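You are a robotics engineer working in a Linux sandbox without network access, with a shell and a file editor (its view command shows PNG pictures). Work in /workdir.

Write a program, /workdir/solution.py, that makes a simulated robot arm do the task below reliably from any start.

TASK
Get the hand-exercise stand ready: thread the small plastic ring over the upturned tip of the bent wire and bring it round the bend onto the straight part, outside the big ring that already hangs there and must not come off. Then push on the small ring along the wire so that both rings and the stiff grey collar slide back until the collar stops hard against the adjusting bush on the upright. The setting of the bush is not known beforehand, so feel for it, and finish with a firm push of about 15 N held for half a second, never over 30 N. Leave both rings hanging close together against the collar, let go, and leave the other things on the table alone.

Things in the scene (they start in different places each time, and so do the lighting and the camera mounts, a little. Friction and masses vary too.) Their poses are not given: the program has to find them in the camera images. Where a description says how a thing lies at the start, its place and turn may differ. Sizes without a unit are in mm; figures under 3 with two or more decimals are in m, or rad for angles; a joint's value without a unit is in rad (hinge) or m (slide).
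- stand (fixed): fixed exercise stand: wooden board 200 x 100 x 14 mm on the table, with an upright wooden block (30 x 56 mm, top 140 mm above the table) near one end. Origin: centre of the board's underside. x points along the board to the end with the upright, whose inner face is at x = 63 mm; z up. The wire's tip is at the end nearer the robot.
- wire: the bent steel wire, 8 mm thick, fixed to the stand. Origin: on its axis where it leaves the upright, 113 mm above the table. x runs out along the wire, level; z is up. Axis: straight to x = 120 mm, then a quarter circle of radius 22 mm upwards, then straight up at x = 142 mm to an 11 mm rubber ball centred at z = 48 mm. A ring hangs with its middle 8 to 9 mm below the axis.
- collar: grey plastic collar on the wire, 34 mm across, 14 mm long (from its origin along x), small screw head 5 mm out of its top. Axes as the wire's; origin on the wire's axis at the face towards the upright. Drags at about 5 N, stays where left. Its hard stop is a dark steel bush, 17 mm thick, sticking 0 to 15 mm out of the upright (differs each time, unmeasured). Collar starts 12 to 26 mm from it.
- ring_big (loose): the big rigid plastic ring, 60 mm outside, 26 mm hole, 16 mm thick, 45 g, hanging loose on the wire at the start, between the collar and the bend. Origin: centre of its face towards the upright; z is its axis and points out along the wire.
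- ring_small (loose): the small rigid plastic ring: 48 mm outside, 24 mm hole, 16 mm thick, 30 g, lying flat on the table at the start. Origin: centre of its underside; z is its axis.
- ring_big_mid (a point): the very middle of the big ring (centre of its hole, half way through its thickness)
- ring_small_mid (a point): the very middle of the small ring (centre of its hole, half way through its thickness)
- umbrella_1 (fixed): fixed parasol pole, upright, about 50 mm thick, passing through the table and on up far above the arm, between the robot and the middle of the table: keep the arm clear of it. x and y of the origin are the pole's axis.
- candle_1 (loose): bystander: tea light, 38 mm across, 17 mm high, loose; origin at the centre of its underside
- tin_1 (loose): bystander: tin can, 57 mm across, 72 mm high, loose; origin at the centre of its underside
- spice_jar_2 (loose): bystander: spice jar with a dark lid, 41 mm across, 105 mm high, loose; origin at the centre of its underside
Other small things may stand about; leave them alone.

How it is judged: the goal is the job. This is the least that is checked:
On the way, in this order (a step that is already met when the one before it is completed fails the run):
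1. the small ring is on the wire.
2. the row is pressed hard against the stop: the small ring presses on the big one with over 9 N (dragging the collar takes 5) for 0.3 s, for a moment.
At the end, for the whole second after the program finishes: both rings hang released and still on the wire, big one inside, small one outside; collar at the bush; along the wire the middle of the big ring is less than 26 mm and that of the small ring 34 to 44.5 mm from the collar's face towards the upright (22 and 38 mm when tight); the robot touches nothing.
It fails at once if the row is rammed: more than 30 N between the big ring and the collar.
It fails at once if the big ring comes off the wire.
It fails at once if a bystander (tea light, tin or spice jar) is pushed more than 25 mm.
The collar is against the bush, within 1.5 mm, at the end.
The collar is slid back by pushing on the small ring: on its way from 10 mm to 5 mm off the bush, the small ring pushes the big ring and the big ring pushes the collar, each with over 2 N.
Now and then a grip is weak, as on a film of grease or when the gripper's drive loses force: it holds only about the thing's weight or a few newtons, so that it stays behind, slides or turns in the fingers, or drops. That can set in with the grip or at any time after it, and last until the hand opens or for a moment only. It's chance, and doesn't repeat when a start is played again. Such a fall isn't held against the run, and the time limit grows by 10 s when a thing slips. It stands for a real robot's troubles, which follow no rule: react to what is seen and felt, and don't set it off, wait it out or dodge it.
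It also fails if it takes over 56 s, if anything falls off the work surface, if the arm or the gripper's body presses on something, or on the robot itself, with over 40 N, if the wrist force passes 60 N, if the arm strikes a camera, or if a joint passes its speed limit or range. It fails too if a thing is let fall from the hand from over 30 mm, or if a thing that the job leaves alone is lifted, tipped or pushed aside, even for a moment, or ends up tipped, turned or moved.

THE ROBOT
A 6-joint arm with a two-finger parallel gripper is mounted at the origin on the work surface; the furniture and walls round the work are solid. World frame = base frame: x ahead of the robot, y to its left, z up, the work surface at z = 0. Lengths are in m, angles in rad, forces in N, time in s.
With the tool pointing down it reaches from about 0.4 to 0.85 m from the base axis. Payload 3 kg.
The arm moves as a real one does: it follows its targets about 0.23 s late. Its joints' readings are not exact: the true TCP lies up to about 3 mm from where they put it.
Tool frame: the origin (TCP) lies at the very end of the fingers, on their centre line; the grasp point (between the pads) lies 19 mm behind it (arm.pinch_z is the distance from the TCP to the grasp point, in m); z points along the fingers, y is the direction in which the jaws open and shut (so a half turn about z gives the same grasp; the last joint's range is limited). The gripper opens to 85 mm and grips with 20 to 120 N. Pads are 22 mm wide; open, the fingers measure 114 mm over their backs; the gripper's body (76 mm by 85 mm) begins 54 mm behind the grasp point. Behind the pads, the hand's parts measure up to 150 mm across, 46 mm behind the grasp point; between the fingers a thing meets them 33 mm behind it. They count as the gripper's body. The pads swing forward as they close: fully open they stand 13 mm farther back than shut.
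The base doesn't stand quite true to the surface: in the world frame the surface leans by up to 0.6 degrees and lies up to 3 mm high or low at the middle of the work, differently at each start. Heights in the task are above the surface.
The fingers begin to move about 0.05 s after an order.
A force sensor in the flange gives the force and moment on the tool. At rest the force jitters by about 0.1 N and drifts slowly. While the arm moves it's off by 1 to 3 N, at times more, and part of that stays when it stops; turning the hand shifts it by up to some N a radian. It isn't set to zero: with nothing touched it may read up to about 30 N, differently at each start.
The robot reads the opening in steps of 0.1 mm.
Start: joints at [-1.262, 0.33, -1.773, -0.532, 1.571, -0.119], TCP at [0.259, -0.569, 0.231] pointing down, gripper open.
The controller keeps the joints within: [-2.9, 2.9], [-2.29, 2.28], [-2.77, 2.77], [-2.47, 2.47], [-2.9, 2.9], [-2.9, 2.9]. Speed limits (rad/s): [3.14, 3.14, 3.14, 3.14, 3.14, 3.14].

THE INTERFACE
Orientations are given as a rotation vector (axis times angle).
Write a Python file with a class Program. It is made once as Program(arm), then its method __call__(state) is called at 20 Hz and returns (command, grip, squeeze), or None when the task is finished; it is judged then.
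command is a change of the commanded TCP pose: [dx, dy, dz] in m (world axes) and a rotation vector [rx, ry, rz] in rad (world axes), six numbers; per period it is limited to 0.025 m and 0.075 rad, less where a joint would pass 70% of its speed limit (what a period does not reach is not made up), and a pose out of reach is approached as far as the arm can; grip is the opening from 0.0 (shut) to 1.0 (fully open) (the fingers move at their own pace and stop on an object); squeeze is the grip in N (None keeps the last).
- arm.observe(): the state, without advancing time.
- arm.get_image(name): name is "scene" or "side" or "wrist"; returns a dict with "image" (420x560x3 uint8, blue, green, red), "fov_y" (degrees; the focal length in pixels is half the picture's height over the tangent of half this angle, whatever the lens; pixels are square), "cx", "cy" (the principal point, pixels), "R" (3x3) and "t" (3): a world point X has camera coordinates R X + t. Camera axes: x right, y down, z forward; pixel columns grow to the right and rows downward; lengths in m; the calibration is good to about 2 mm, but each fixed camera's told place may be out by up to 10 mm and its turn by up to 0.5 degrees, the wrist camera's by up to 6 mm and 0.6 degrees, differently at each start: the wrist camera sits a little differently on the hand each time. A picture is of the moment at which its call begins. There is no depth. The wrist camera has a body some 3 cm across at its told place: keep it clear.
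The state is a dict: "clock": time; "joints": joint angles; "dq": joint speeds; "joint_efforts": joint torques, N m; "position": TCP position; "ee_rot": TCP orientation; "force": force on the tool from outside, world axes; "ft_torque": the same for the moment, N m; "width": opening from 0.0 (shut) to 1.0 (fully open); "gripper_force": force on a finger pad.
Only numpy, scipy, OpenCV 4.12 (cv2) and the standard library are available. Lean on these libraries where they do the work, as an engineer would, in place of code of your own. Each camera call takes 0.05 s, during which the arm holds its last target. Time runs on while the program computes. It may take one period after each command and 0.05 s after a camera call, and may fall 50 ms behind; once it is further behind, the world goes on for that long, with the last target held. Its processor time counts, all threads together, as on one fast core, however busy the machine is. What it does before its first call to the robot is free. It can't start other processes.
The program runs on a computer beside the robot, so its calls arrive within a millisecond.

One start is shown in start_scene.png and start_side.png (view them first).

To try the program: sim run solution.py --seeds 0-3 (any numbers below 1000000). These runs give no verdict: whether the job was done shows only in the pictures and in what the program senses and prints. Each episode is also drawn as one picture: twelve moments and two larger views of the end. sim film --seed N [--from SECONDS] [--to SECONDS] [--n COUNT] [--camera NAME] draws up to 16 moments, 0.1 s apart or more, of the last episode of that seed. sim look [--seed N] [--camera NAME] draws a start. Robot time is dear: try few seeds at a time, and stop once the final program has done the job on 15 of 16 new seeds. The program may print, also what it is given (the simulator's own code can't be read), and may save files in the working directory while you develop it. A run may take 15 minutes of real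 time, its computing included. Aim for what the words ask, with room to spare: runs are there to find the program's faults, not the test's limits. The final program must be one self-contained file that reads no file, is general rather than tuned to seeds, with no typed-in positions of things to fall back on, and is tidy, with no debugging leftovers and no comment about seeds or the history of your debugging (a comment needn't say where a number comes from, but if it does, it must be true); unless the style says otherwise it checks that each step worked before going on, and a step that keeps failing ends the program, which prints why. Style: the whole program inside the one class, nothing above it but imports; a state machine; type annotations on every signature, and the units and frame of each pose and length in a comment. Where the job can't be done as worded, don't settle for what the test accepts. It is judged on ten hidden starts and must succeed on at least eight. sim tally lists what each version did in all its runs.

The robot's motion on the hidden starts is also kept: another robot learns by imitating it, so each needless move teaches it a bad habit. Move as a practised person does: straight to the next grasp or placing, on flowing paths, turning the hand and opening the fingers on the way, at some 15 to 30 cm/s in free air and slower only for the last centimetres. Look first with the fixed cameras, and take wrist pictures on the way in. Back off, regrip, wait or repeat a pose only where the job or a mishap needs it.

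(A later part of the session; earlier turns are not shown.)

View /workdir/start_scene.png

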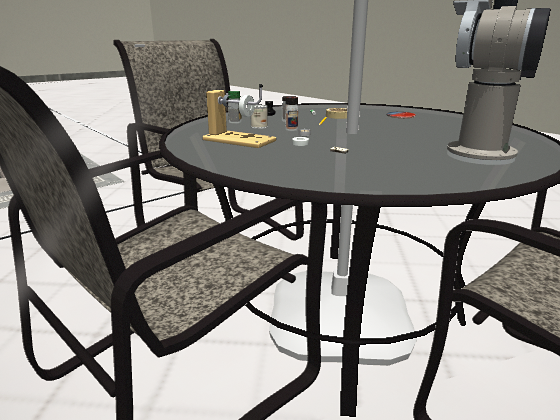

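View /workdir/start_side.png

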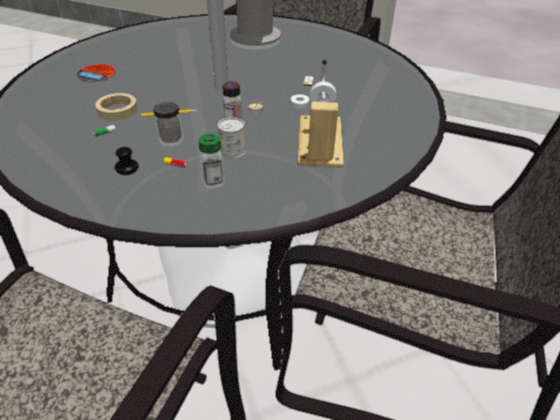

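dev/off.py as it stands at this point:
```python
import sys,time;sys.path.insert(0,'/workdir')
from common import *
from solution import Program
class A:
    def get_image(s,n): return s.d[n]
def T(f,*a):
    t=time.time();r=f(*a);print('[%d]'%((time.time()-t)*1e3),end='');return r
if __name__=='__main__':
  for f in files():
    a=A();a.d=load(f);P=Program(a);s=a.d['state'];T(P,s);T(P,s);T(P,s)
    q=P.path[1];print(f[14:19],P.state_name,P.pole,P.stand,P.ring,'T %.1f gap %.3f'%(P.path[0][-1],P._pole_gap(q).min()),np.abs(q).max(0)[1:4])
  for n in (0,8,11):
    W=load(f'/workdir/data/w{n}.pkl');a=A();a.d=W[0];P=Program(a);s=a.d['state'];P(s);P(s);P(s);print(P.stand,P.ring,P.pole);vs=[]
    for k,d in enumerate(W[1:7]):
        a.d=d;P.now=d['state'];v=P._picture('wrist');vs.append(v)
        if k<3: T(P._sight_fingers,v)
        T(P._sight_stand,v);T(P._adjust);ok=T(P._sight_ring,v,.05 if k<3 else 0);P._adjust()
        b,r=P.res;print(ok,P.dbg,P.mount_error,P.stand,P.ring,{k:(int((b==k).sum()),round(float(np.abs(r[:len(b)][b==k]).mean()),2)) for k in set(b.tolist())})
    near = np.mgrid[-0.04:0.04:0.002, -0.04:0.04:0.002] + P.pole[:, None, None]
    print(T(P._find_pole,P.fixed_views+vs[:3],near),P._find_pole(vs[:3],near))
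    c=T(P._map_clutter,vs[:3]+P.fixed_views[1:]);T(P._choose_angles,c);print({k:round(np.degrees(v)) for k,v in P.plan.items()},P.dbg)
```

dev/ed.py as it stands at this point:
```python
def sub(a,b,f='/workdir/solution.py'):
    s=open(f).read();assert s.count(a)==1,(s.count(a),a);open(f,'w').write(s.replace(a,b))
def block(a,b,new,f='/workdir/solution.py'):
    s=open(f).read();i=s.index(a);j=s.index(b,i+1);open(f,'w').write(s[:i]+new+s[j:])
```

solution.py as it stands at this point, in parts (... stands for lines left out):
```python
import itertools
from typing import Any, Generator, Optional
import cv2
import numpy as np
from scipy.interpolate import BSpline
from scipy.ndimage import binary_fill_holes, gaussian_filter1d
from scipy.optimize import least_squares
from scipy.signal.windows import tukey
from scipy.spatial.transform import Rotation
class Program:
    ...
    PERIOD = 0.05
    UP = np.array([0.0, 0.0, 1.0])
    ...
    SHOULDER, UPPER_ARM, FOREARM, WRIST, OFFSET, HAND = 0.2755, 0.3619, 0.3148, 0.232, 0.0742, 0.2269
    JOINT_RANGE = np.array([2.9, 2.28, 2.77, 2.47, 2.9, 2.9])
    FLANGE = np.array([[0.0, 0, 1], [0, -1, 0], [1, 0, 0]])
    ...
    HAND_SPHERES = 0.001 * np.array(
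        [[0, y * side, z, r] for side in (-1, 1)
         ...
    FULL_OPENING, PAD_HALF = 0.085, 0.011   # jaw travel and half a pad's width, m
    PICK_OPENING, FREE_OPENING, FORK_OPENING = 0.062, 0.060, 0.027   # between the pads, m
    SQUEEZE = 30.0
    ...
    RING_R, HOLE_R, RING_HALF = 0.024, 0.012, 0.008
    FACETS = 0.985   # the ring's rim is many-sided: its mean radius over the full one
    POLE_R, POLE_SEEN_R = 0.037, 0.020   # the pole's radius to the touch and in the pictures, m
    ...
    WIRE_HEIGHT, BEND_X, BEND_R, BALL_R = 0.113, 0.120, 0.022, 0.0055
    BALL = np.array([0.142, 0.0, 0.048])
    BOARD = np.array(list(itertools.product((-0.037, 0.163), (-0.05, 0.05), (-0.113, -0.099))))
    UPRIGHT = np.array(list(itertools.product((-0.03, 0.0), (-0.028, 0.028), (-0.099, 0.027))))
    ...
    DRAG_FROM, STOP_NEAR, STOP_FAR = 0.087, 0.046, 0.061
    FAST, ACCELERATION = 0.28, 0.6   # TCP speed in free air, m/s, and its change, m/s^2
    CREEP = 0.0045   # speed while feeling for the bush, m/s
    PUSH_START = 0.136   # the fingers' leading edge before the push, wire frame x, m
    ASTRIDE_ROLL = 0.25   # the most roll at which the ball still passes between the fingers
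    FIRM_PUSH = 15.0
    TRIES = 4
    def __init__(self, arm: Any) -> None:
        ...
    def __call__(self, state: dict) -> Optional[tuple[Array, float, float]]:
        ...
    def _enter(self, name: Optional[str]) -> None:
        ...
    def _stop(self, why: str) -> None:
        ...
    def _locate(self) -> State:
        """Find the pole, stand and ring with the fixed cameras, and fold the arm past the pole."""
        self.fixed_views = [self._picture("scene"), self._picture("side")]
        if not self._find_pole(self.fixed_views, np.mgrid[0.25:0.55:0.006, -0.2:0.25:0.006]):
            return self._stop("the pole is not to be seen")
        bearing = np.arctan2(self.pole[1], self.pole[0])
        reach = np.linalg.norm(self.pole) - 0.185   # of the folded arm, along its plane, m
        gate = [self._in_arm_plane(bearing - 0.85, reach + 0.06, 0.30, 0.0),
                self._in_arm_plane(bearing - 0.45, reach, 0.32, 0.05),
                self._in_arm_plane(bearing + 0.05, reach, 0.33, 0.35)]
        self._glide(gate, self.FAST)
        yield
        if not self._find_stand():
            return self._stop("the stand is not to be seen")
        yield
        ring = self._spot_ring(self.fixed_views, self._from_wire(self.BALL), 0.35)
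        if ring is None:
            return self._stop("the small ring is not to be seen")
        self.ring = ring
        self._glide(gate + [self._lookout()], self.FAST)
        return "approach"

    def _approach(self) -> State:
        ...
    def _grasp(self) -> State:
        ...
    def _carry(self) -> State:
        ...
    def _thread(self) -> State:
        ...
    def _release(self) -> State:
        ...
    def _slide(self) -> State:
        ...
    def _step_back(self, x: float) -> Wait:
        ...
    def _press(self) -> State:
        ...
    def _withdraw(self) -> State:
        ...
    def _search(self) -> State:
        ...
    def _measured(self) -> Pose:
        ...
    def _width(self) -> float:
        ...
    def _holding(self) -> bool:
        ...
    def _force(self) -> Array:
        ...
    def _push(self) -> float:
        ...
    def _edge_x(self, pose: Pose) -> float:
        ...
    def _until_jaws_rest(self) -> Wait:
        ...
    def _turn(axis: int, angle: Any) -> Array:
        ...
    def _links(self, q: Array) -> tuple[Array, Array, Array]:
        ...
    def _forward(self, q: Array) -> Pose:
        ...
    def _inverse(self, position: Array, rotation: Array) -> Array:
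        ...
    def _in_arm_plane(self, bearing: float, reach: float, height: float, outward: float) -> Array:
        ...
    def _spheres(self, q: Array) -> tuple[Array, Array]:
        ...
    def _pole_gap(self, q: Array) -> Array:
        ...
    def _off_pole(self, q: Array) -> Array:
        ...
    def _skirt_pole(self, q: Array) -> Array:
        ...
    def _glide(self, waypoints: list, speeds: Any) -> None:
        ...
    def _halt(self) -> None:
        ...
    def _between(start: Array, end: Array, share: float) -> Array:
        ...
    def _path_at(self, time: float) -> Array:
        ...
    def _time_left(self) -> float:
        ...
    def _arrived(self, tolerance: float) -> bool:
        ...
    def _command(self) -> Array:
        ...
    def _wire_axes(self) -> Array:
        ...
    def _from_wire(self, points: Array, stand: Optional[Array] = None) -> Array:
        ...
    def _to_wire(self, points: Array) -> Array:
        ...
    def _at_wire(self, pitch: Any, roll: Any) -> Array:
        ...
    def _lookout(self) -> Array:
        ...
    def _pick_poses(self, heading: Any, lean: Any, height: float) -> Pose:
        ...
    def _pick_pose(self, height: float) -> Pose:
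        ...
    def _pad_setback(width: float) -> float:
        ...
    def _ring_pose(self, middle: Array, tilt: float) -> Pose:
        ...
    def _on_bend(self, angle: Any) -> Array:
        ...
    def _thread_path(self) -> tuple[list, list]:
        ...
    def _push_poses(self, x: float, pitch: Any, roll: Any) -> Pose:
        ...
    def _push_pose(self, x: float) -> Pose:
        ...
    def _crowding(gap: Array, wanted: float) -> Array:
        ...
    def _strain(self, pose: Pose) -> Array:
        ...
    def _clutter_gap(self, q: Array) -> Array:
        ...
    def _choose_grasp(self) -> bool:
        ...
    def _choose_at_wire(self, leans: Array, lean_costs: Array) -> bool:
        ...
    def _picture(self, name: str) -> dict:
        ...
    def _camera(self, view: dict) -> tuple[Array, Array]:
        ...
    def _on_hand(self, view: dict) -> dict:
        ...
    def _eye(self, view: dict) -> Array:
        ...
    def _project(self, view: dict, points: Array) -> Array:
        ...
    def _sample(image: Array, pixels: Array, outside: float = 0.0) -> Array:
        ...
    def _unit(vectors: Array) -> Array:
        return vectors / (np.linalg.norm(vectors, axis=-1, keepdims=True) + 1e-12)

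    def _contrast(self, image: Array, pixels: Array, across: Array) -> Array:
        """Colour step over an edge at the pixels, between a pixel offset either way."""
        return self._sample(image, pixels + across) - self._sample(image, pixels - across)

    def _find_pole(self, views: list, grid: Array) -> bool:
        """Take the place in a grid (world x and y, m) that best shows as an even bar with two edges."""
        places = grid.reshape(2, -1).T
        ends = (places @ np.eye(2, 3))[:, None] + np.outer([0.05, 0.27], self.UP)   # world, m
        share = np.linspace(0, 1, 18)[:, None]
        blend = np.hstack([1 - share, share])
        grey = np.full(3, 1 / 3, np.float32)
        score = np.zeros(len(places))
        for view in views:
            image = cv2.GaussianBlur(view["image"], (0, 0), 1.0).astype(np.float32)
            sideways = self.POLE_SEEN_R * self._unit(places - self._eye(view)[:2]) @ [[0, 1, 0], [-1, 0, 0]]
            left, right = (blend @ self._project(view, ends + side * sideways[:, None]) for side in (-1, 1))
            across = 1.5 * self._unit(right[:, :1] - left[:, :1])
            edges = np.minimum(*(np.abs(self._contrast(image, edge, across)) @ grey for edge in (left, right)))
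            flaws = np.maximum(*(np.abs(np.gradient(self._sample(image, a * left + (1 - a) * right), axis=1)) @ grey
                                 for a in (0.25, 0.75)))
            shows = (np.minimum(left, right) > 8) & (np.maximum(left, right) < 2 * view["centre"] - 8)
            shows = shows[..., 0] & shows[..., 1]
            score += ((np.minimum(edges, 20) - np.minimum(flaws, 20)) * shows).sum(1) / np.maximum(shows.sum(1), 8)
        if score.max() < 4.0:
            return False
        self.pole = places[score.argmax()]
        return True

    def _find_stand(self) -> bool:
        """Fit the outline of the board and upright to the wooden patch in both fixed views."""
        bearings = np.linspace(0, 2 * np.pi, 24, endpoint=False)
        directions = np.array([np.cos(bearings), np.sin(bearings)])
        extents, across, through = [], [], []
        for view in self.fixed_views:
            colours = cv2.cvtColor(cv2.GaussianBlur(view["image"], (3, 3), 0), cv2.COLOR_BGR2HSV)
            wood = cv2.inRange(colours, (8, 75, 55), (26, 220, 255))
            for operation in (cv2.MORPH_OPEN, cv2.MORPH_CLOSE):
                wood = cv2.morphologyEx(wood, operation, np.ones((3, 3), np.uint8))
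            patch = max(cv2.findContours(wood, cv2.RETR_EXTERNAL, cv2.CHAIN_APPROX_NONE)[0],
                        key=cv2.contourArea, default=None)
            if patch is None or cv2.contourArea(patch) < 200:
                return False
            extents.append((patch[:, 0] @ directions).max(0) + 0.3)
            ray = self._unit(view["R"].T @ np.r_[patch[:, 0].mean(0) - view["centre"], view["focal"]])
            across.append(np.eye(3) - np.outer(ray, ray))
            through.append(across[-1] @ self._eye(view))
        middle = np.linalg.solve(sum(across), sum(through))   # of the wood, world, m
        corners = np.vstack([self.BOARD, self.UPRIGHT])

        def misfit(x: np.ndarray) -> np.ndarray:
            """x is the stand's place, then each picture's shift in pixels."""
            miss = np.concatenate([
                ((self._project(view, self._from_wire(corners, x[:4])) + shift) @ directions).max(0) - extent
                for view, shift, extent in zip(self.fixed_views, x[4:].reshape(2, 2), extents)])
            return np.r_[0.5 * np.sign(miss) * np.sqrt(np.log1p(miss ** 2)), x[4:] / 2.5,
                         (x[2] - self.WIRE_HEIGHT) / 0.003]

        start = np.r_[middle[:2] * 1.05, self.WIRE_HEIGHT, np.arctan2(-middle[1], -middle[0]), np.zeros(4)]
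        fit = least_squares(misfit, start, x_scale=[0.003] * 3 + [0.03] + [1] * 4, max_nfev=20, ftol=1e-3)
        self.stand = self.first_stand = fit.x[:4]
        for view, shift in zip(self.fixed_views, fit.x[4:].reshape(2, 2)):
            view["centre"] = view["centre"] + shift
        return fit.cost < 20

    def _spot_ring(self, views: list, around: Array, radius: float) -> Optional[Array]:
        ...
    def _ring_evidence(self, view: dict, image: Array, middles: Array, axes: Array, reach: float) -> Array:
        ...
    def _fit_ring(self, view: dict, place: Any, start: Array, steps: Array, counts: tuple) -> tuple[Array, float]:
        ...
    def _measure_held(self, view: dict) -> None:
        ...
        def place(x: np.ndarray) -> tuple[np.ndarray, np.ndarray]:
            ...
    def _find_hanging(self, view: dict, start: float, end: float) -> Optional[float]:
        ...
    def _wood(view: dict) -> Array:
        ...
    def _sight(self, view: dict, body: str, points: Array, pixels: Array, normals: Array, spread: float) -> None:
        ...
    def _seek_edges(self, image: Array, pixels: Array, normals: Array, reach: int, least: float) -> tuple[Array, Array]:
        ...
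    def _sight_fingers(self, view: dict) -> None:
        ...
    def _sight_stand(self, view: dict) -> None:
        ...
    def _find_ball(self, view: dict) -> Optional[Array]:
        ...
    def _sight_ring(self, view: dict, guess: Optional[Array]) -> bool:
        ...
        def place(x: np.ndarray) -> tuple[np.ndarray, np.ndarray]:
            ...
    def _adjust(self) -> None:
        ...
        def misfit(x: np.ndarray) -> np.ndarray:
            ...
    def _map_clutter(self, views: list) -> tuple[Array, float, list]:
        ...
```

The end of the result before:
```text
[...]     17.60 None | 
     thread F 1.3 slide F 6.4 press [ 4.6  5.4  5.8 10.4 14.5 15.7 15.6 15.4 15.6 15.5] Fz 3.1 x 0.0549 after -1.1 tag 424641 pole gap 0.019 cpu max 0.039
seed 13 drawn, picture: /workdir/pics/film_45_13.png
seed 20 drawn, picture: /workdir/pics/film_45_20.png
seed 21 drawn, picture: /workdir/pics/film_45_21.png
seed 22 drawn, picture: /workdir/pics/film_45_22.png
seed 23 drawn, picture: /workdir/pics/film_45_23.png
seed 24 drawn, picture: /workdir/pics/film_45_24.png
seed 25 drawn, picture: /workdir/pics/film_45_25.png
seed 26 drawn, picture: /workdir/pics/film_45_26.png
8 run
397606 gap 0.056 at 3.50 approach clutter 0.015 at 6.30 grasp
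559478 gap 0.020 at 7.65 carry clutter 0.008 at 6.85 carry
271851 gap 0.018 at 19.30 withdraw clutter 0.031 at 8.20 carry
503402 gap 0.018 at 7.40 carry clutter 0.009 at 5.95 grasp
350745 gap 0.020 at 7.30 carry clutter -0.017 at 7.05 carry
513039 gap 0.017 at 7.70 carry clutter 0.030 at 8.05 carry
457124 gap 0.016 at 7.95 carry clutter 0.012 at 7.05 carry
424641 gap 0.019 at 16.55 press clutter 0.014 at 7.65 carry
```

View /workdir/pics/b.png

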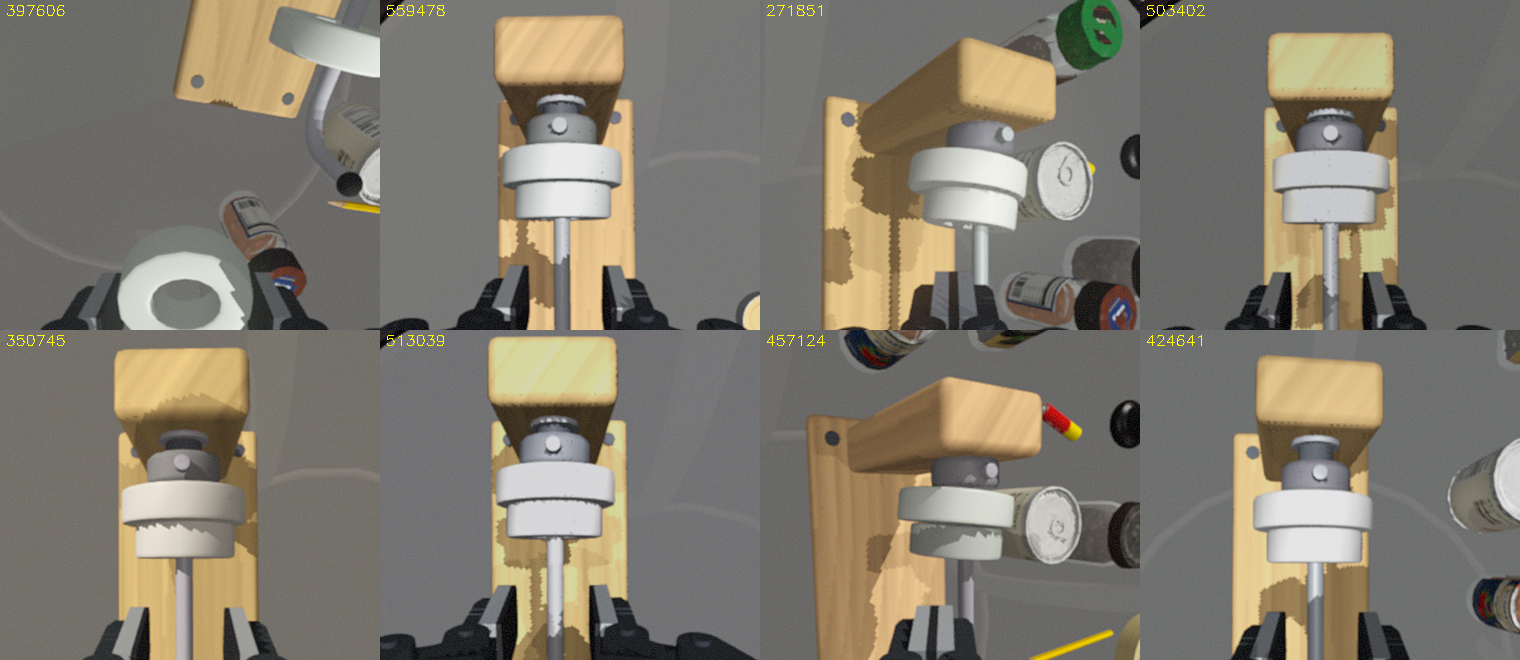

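```bash
cd /workdir/dev; cat > t3.py <<'E'
from off import *
R=[]
for tag in sys.argv[1:]:
    V=[load(f) for f in sorted(glob.glob(f'/workdir/data/v_{tag}_*'))];D=load(f'/workdir/data/r_{tag}.pkl');c=D['M'][0]
    m=np.stack([(c[2][0][1]==0)*255,(c[2][1][1]==0)*255,c[2][0][1]*0],-1).astype(np.uint8)[::-1,::-1];m[59:61,59:61]=255
    R.append(np.hstack([cv2.resize(V[1][0]['image'][:210,140:350],(420,420)),V[2][0]['image'],V[4][0]['image'],cv2.resize(m,(420,420),interpolation=0)]))
cv2.imwrite('/workdir/pics/a.png',np.vstack(R))
E
python3 t3.py 397606 350745 457124 559478; cd ..; sim film --seed 13 --from 17 --to 21.2 --n 8 --camera wrist
```

View /workdir/pics/a.png

View /workdir/pics/part_4_13.png

```text
picture: /workdir/pics/part_4_13.png
```

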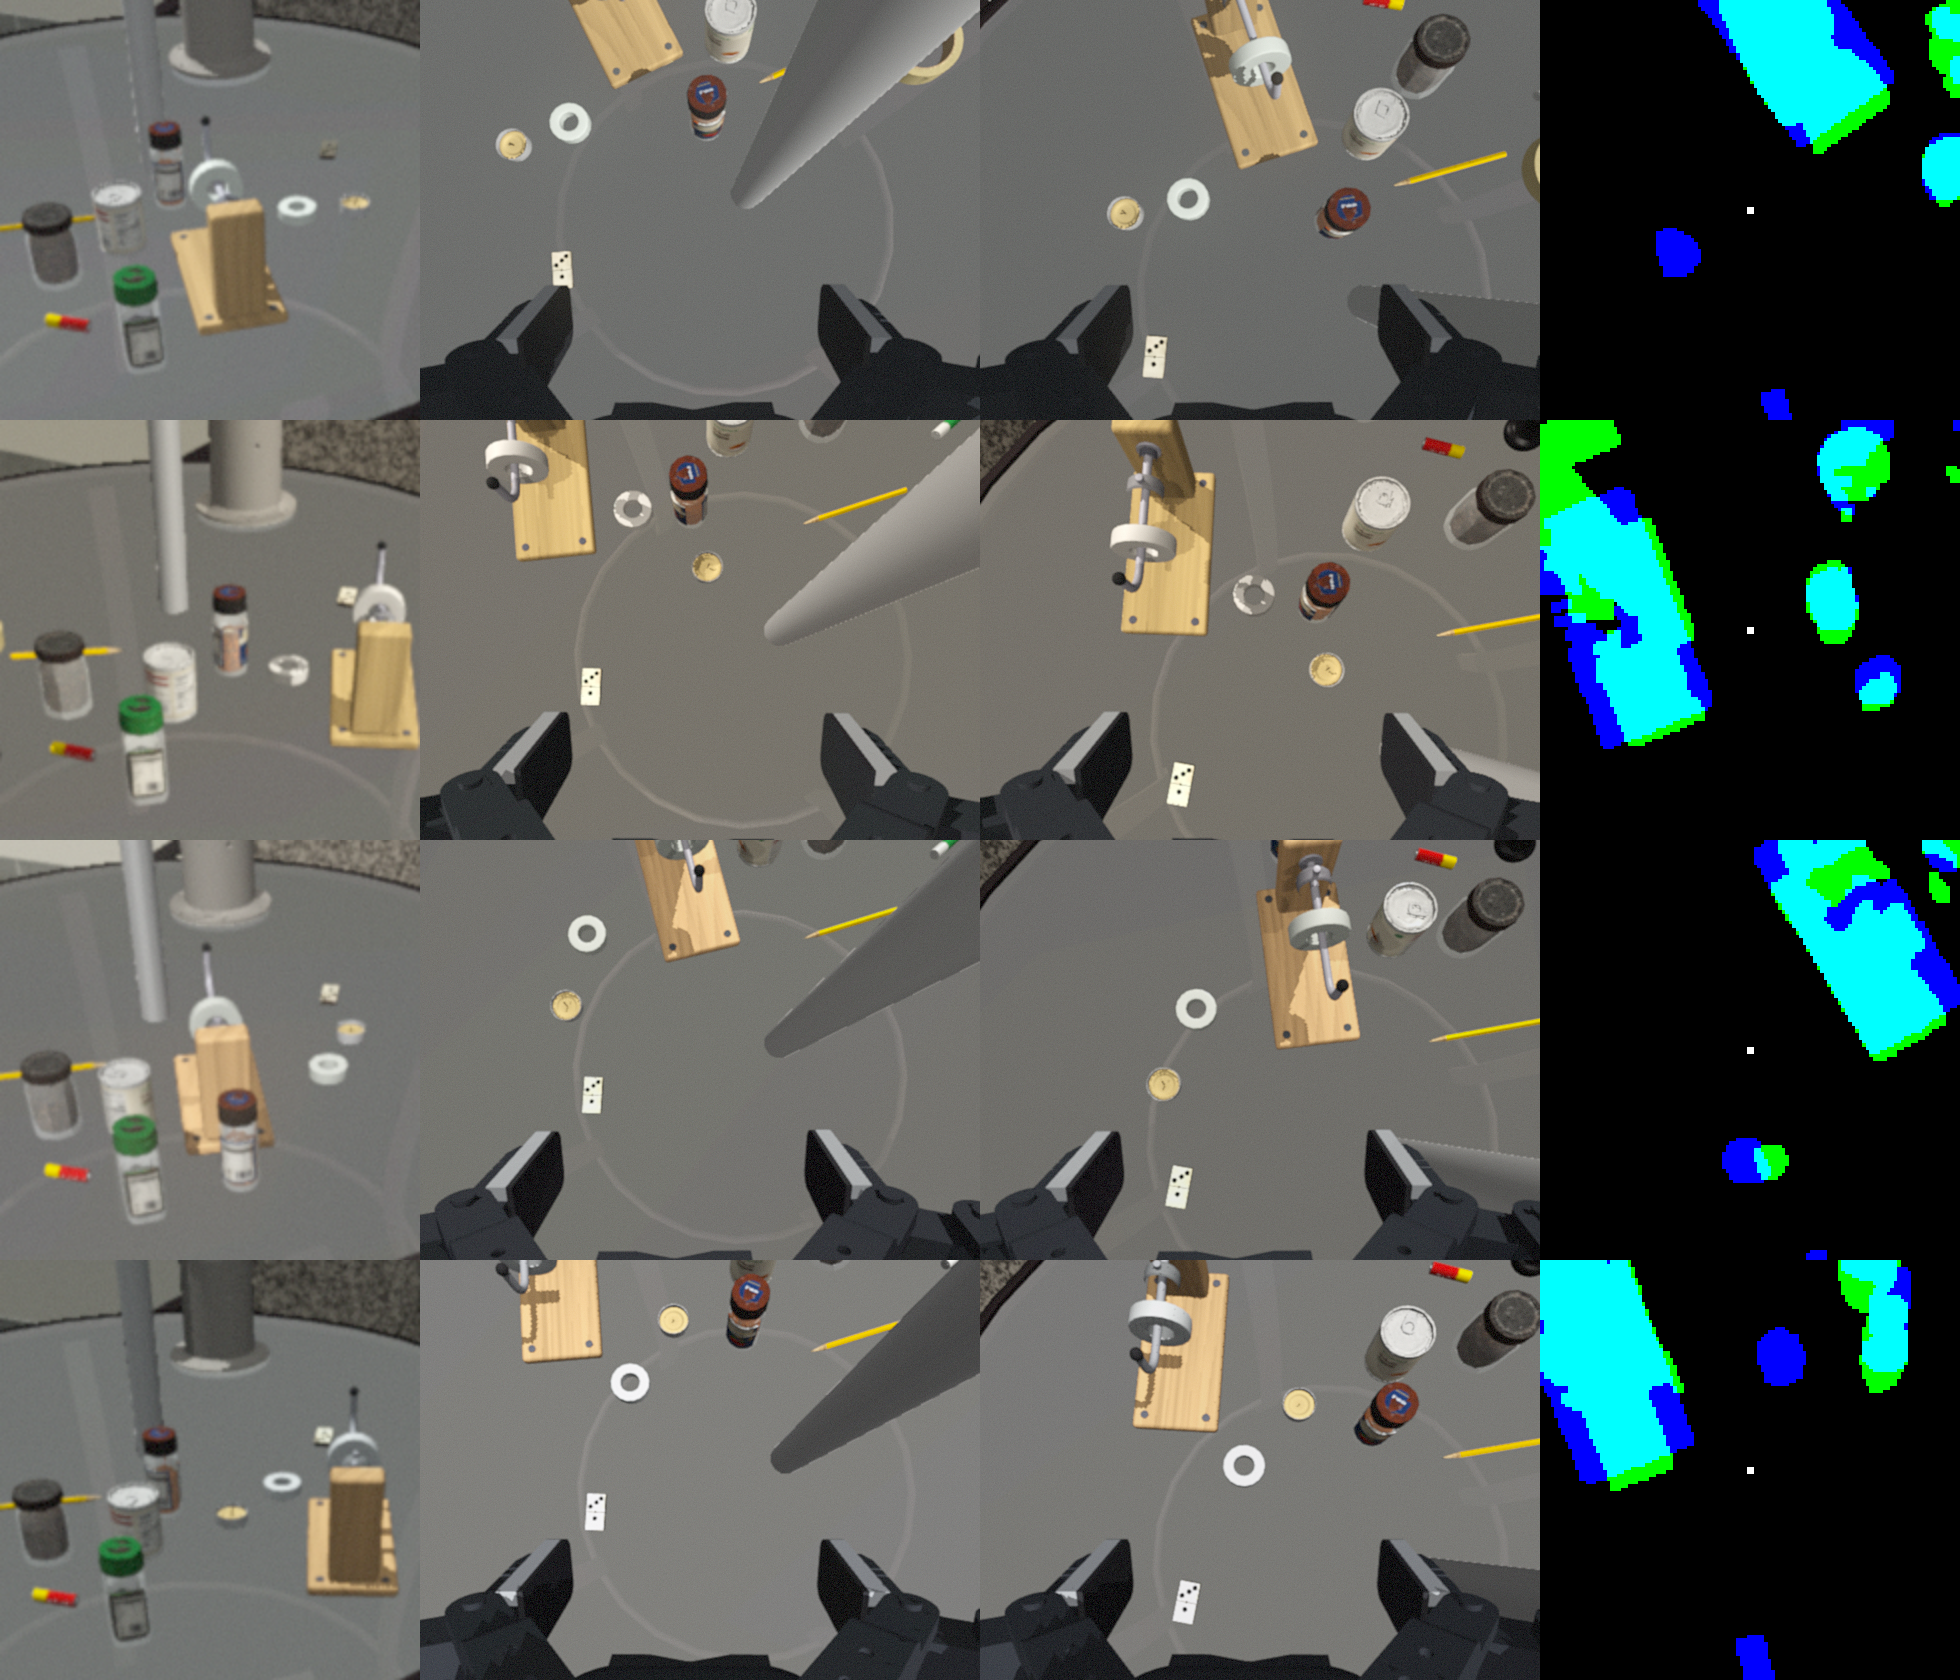

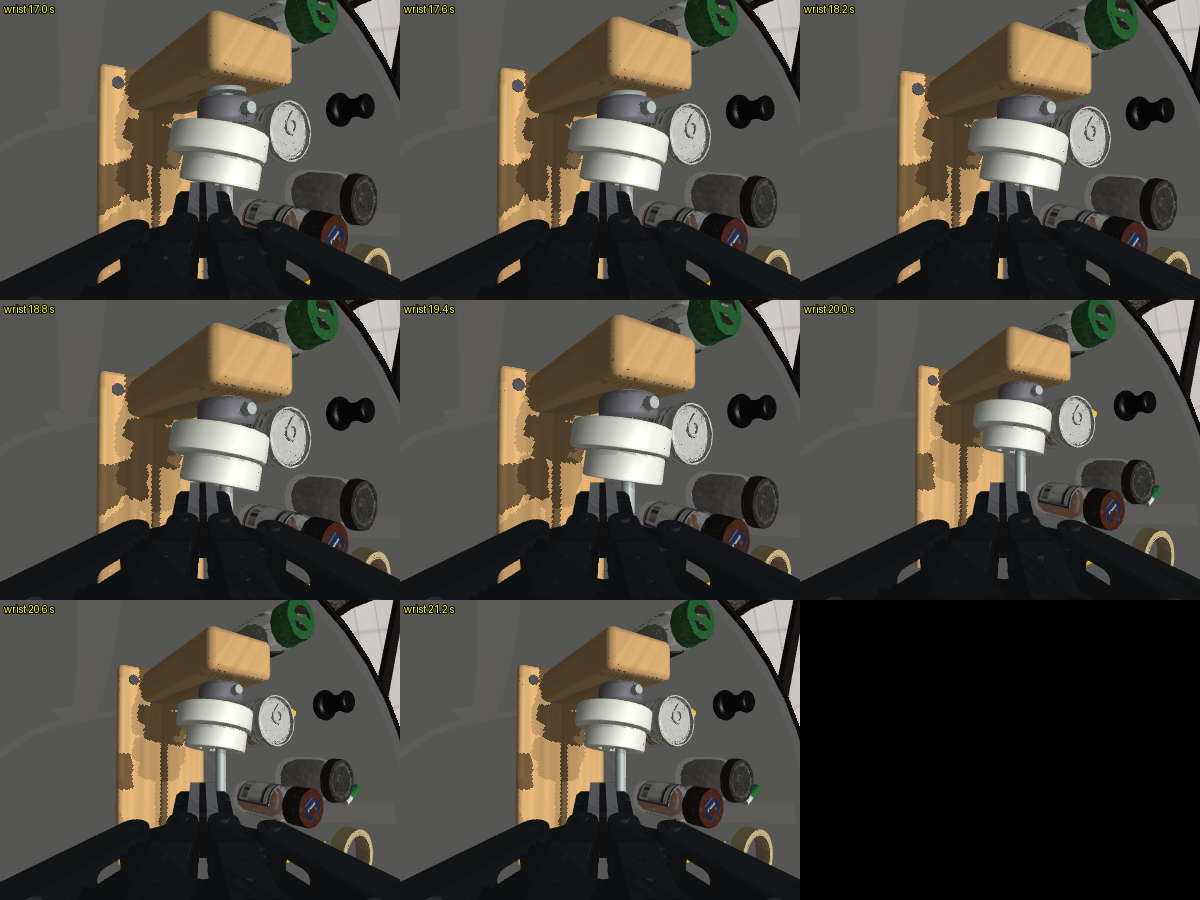

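```bash
cd /workdir/dev; mkdir -p ../data/old; cp ../data/v_* ../data/old/; python3 - <<'E'
from ed import *
block("    def _find_pole","    def _find_stand",'''    def _find_pole(self, views: list, around: Array, half: float) -> bool:
        """Find the pole's axis within half a side (m) of a place (world x and y, m).

        Each view is boiled down to two profiles over the bearing from its camera: how clear an
        upright edge is there, and how uneven the picture is up that line. The pole is an even
        bar between two edges in all of them.
        """
        span = np.arange(-half, half, 0.002)
        x, y = np.meshgrid(around[0] + span, around[1] + span, indexing="ij")
        score = np.zeros(x.shape)
        for view in views:
            eye = self._eye(view)
            ahead = complex(*(around - eye[:2]))
            step = max(0.5 / view["focal"], 0.0005 / abs(ahead))
            bearings = np.arange(-1.0, 1.0, step)
            feet = complex(*eye[:2]) + ahead * np.exp(1j * bearings)
            points = np.c_[feet.real, feet.imag, 0 * bearings][:, None] + np.outer(np.linspace(0.04, 0.26, 30), self.UP)
            strip = self._sample(cv2.GaussianBlur(view["image"].astype(np.float32), (0, 0), 0.8),
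                                 self._project(view, points), np.nan)
            edges, flaws = (np.minimum(np.abs(change).mean(-1), 25) for change in
                            (np.roll(strip, 3, 0) - np.roll(strip, -3, 0), np.diff(strip, axis=1)))
            edge, flaw = (np.nansum(profile, 1) / np.maximum(np.isfinite(profile).sum(1), 12) for profile in (edges, flaws))
            sight = (x - eye[0] + 1j * (y - eye[1])) / ahead
            bearing, width = np.angle(sight), np.arcsin(np.minimum(self.POLE_SEEN_R / np.abs(sight * ahead), 1))
            left, right = (np.interp(bearing + side * width, bearings, edge) for side in (-1, 1))
            uneven = np.maximum(*(np.interp(bearing + side * width, bearings, flaw) for side in (-0.5, 0.5)))
            score += np.sqrt(left * right) - uneven
        self.dbg = (x, y, score)
        if score.max() < 2.0 * len(views):
            return False
        self.pole = np.array([x.flat[score.argmax()], y.flat[score.argmax()]])
        return True

''')
sub("self._find_pole(self.fixed_views, np.mgrid[0.25:0.55:0.006, -0.2:0.25:0.006])","self._find_pole(self.fixed_views, np.array([0.4, 0.0]), 0.2)")
E
cat > t4.py <<'E'
from off import *
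def rep(P):
    x,y,s=P.dbg;o=np.hypot(x-P.pole[0],y-P.pole[1])>.02;e=np.linalg.norm(P.pole-[.381,.076])*1e3
    return '%s %4.0f%s %.1f/%.1f'%(P.pole,e,'!!' if e>20 else '  ',s.max(),s[o].max())
for f in files():
    a=A();a.d=load(f);P=Program(a);vs=[P._picture('scene'),P._picture('side')]
    T(P._find_pole,vs,np.array([.4,0]),.2);print(f[14:19],rep(P))
for f in sorted(glob.glob('/workdir/data/old/v_*_00.pkl')):
    V=[load(f.replace('_00','_0%d'%i)) for i in range(6)];P=Program(None);P.__dict__.update(V[5][3]);vs=[v[0] for v in V[:5]]
    P._find_pole(vs[:2],np.array([.4,0]),.2);o=[rep(P)]
    T(P._find_pole,vs[:3],P.pole,.1);o.append(rep(P))
    T(P._find_pole,vs[:1]+vs[2:],P.pole,.1);o.append(rep(P))
    P._find_pole(vs[2:],P.pole,.1);o.append(rep(P))
    print(f[-13:-7],' | '.join(o))
E
python3 t4.py
```

```text
[16]s_0_3 [0.37  0.074]   11   29.9/24.9
[13]s_1_6 [0.384 0.076]    3   38.9/30.0
[13]s_2_1 [0.38  0.088]   12   29.0/16.9
[13]s_3_3 [0.384 0.082]    7   29.2/20.5
[13]s_4_4 [0.362 0.118]   46!! 26.9/26.2
[13]s_5_6 [0.392 0.082]   13   34.9/24.8
[14]s_6_8 [0.39  0.076]    9   36.0/26.4
[14]s_7_8 [0.374 0.076]    7   33.5/22.9
[14]s_8_4 [0.376 0.08 ]    6   22.4/18.4
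[14]s_9_7 [0.388 0.07 ]    9   48.9/31.8
[14]s_10_ [0.38  0.074]    2   27.4/20.1
[14]s_11_ [0.386 0.078]    5   31.5/24.2
[14]s_12_ [0.374 0.076]    7   22.7/13.3
[13]s_13_ [0.392 0.076]   11   25.3/18.5
[13]s_14_ [0.378 0.076]    3   36.4/21.7
[13]s_15_ [0.364 0.078]   17   34.5/22.4
[13]s_16_ [0.39  0.086]   13   30.8/26.7
[12]s_17_ [0.368 0.078]   13   25.3/18.1
[13]s_18_ [0.388 0.074]    7   35.1/21.8
[13]s_19_ [0.39  0.076]    9   24.5/18.1
[13][15]271851 [0.374 0.076]    7   22.7/13.3 | [0.378 0.078]    4   28.9/17.0 | [0.382 0.074]    2   36.0/21.1 | [0.382 0.076]    1   30.4/16.4
[15][12]350745 [0.376 0.072]    6   40.7/35.7 | [0.312 0.144]   97!! 48.1/45.6 | [0.304 0.154]  110!! 23.6/23.5 | [0.304 0.154]  110!! 6.0/6.0
[14][10]397606 [0.374 0.068]   11   27.1/22.9 | [0.338 0.112]   56!! 31.1/26.5 | [0.388 0.052]   25!! 25.9/24.7 | [0.378 0.078]    4   36.3/28.5
[13][13]424641 [0.394 0.086]   16   28.2/19.7 | [0.38  0.078]    2   39.5/22.5 | [0.38  0.078]    2   46.9/24.6 | [0.38  0.078]    2   46.3/18.1
[14][13]457124 [0.358 0.078]   23!! 37.8/25.5 | [0.358 0.078]   23!! 37.1/27.5 | [0.382 0.078]    2   37.6/31.2 | [0.382 0.078]    2   37.2/32.5
[14][14]503402 [0.376 0.076]    5   34.1/20.1 | [0.382 0.078]    2   45.2/27.2 | [0.382 0.078]    2   69.2/46.1 | [0.382 0.078]    2   62.1/27.7
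[14][13]507371 [0.376 0.08 ]    6   22.4/18.4 | [0.378 0.078]    4   33.4/21.3 | [0.382 0.074]    2   36.7/30.6 | [0.304 0.144]  103!! 23.1/22.3
[14][14]513039 [0.392 0.076]   11   38.0/27.8 | [0.388 0.072]    8   47.8/26.8 | [0.38  0.076]    1   61.5/41.9 | [0.38  0.076]    1   59.8/22.8
[14][14]559478 [0.376 0.084]    9   35.9/28.5 | [0.378 0.082]    7   49.3/31.6 | [0.382 0.078]    2   64.3/33.5 | [0.382 0.078]    2   45.7/24.1
[12][11]671205 [0.384 0.082]    7   29.2/20.5 | [0.384 0.076]    3   35.5/23.6 | [0.382 0.076]    1   58.4/30.7 | [0.382 0.076]    1   52.6/19.8
[11][12]685331 [0.392 0.082]   13   34.9/24.8 | [0.382 0.074]    2   45.0/23.4 | [0.382 0.074]    2   45.0/24.1 | [0.382 0.074]    2   46.0/24.2
```

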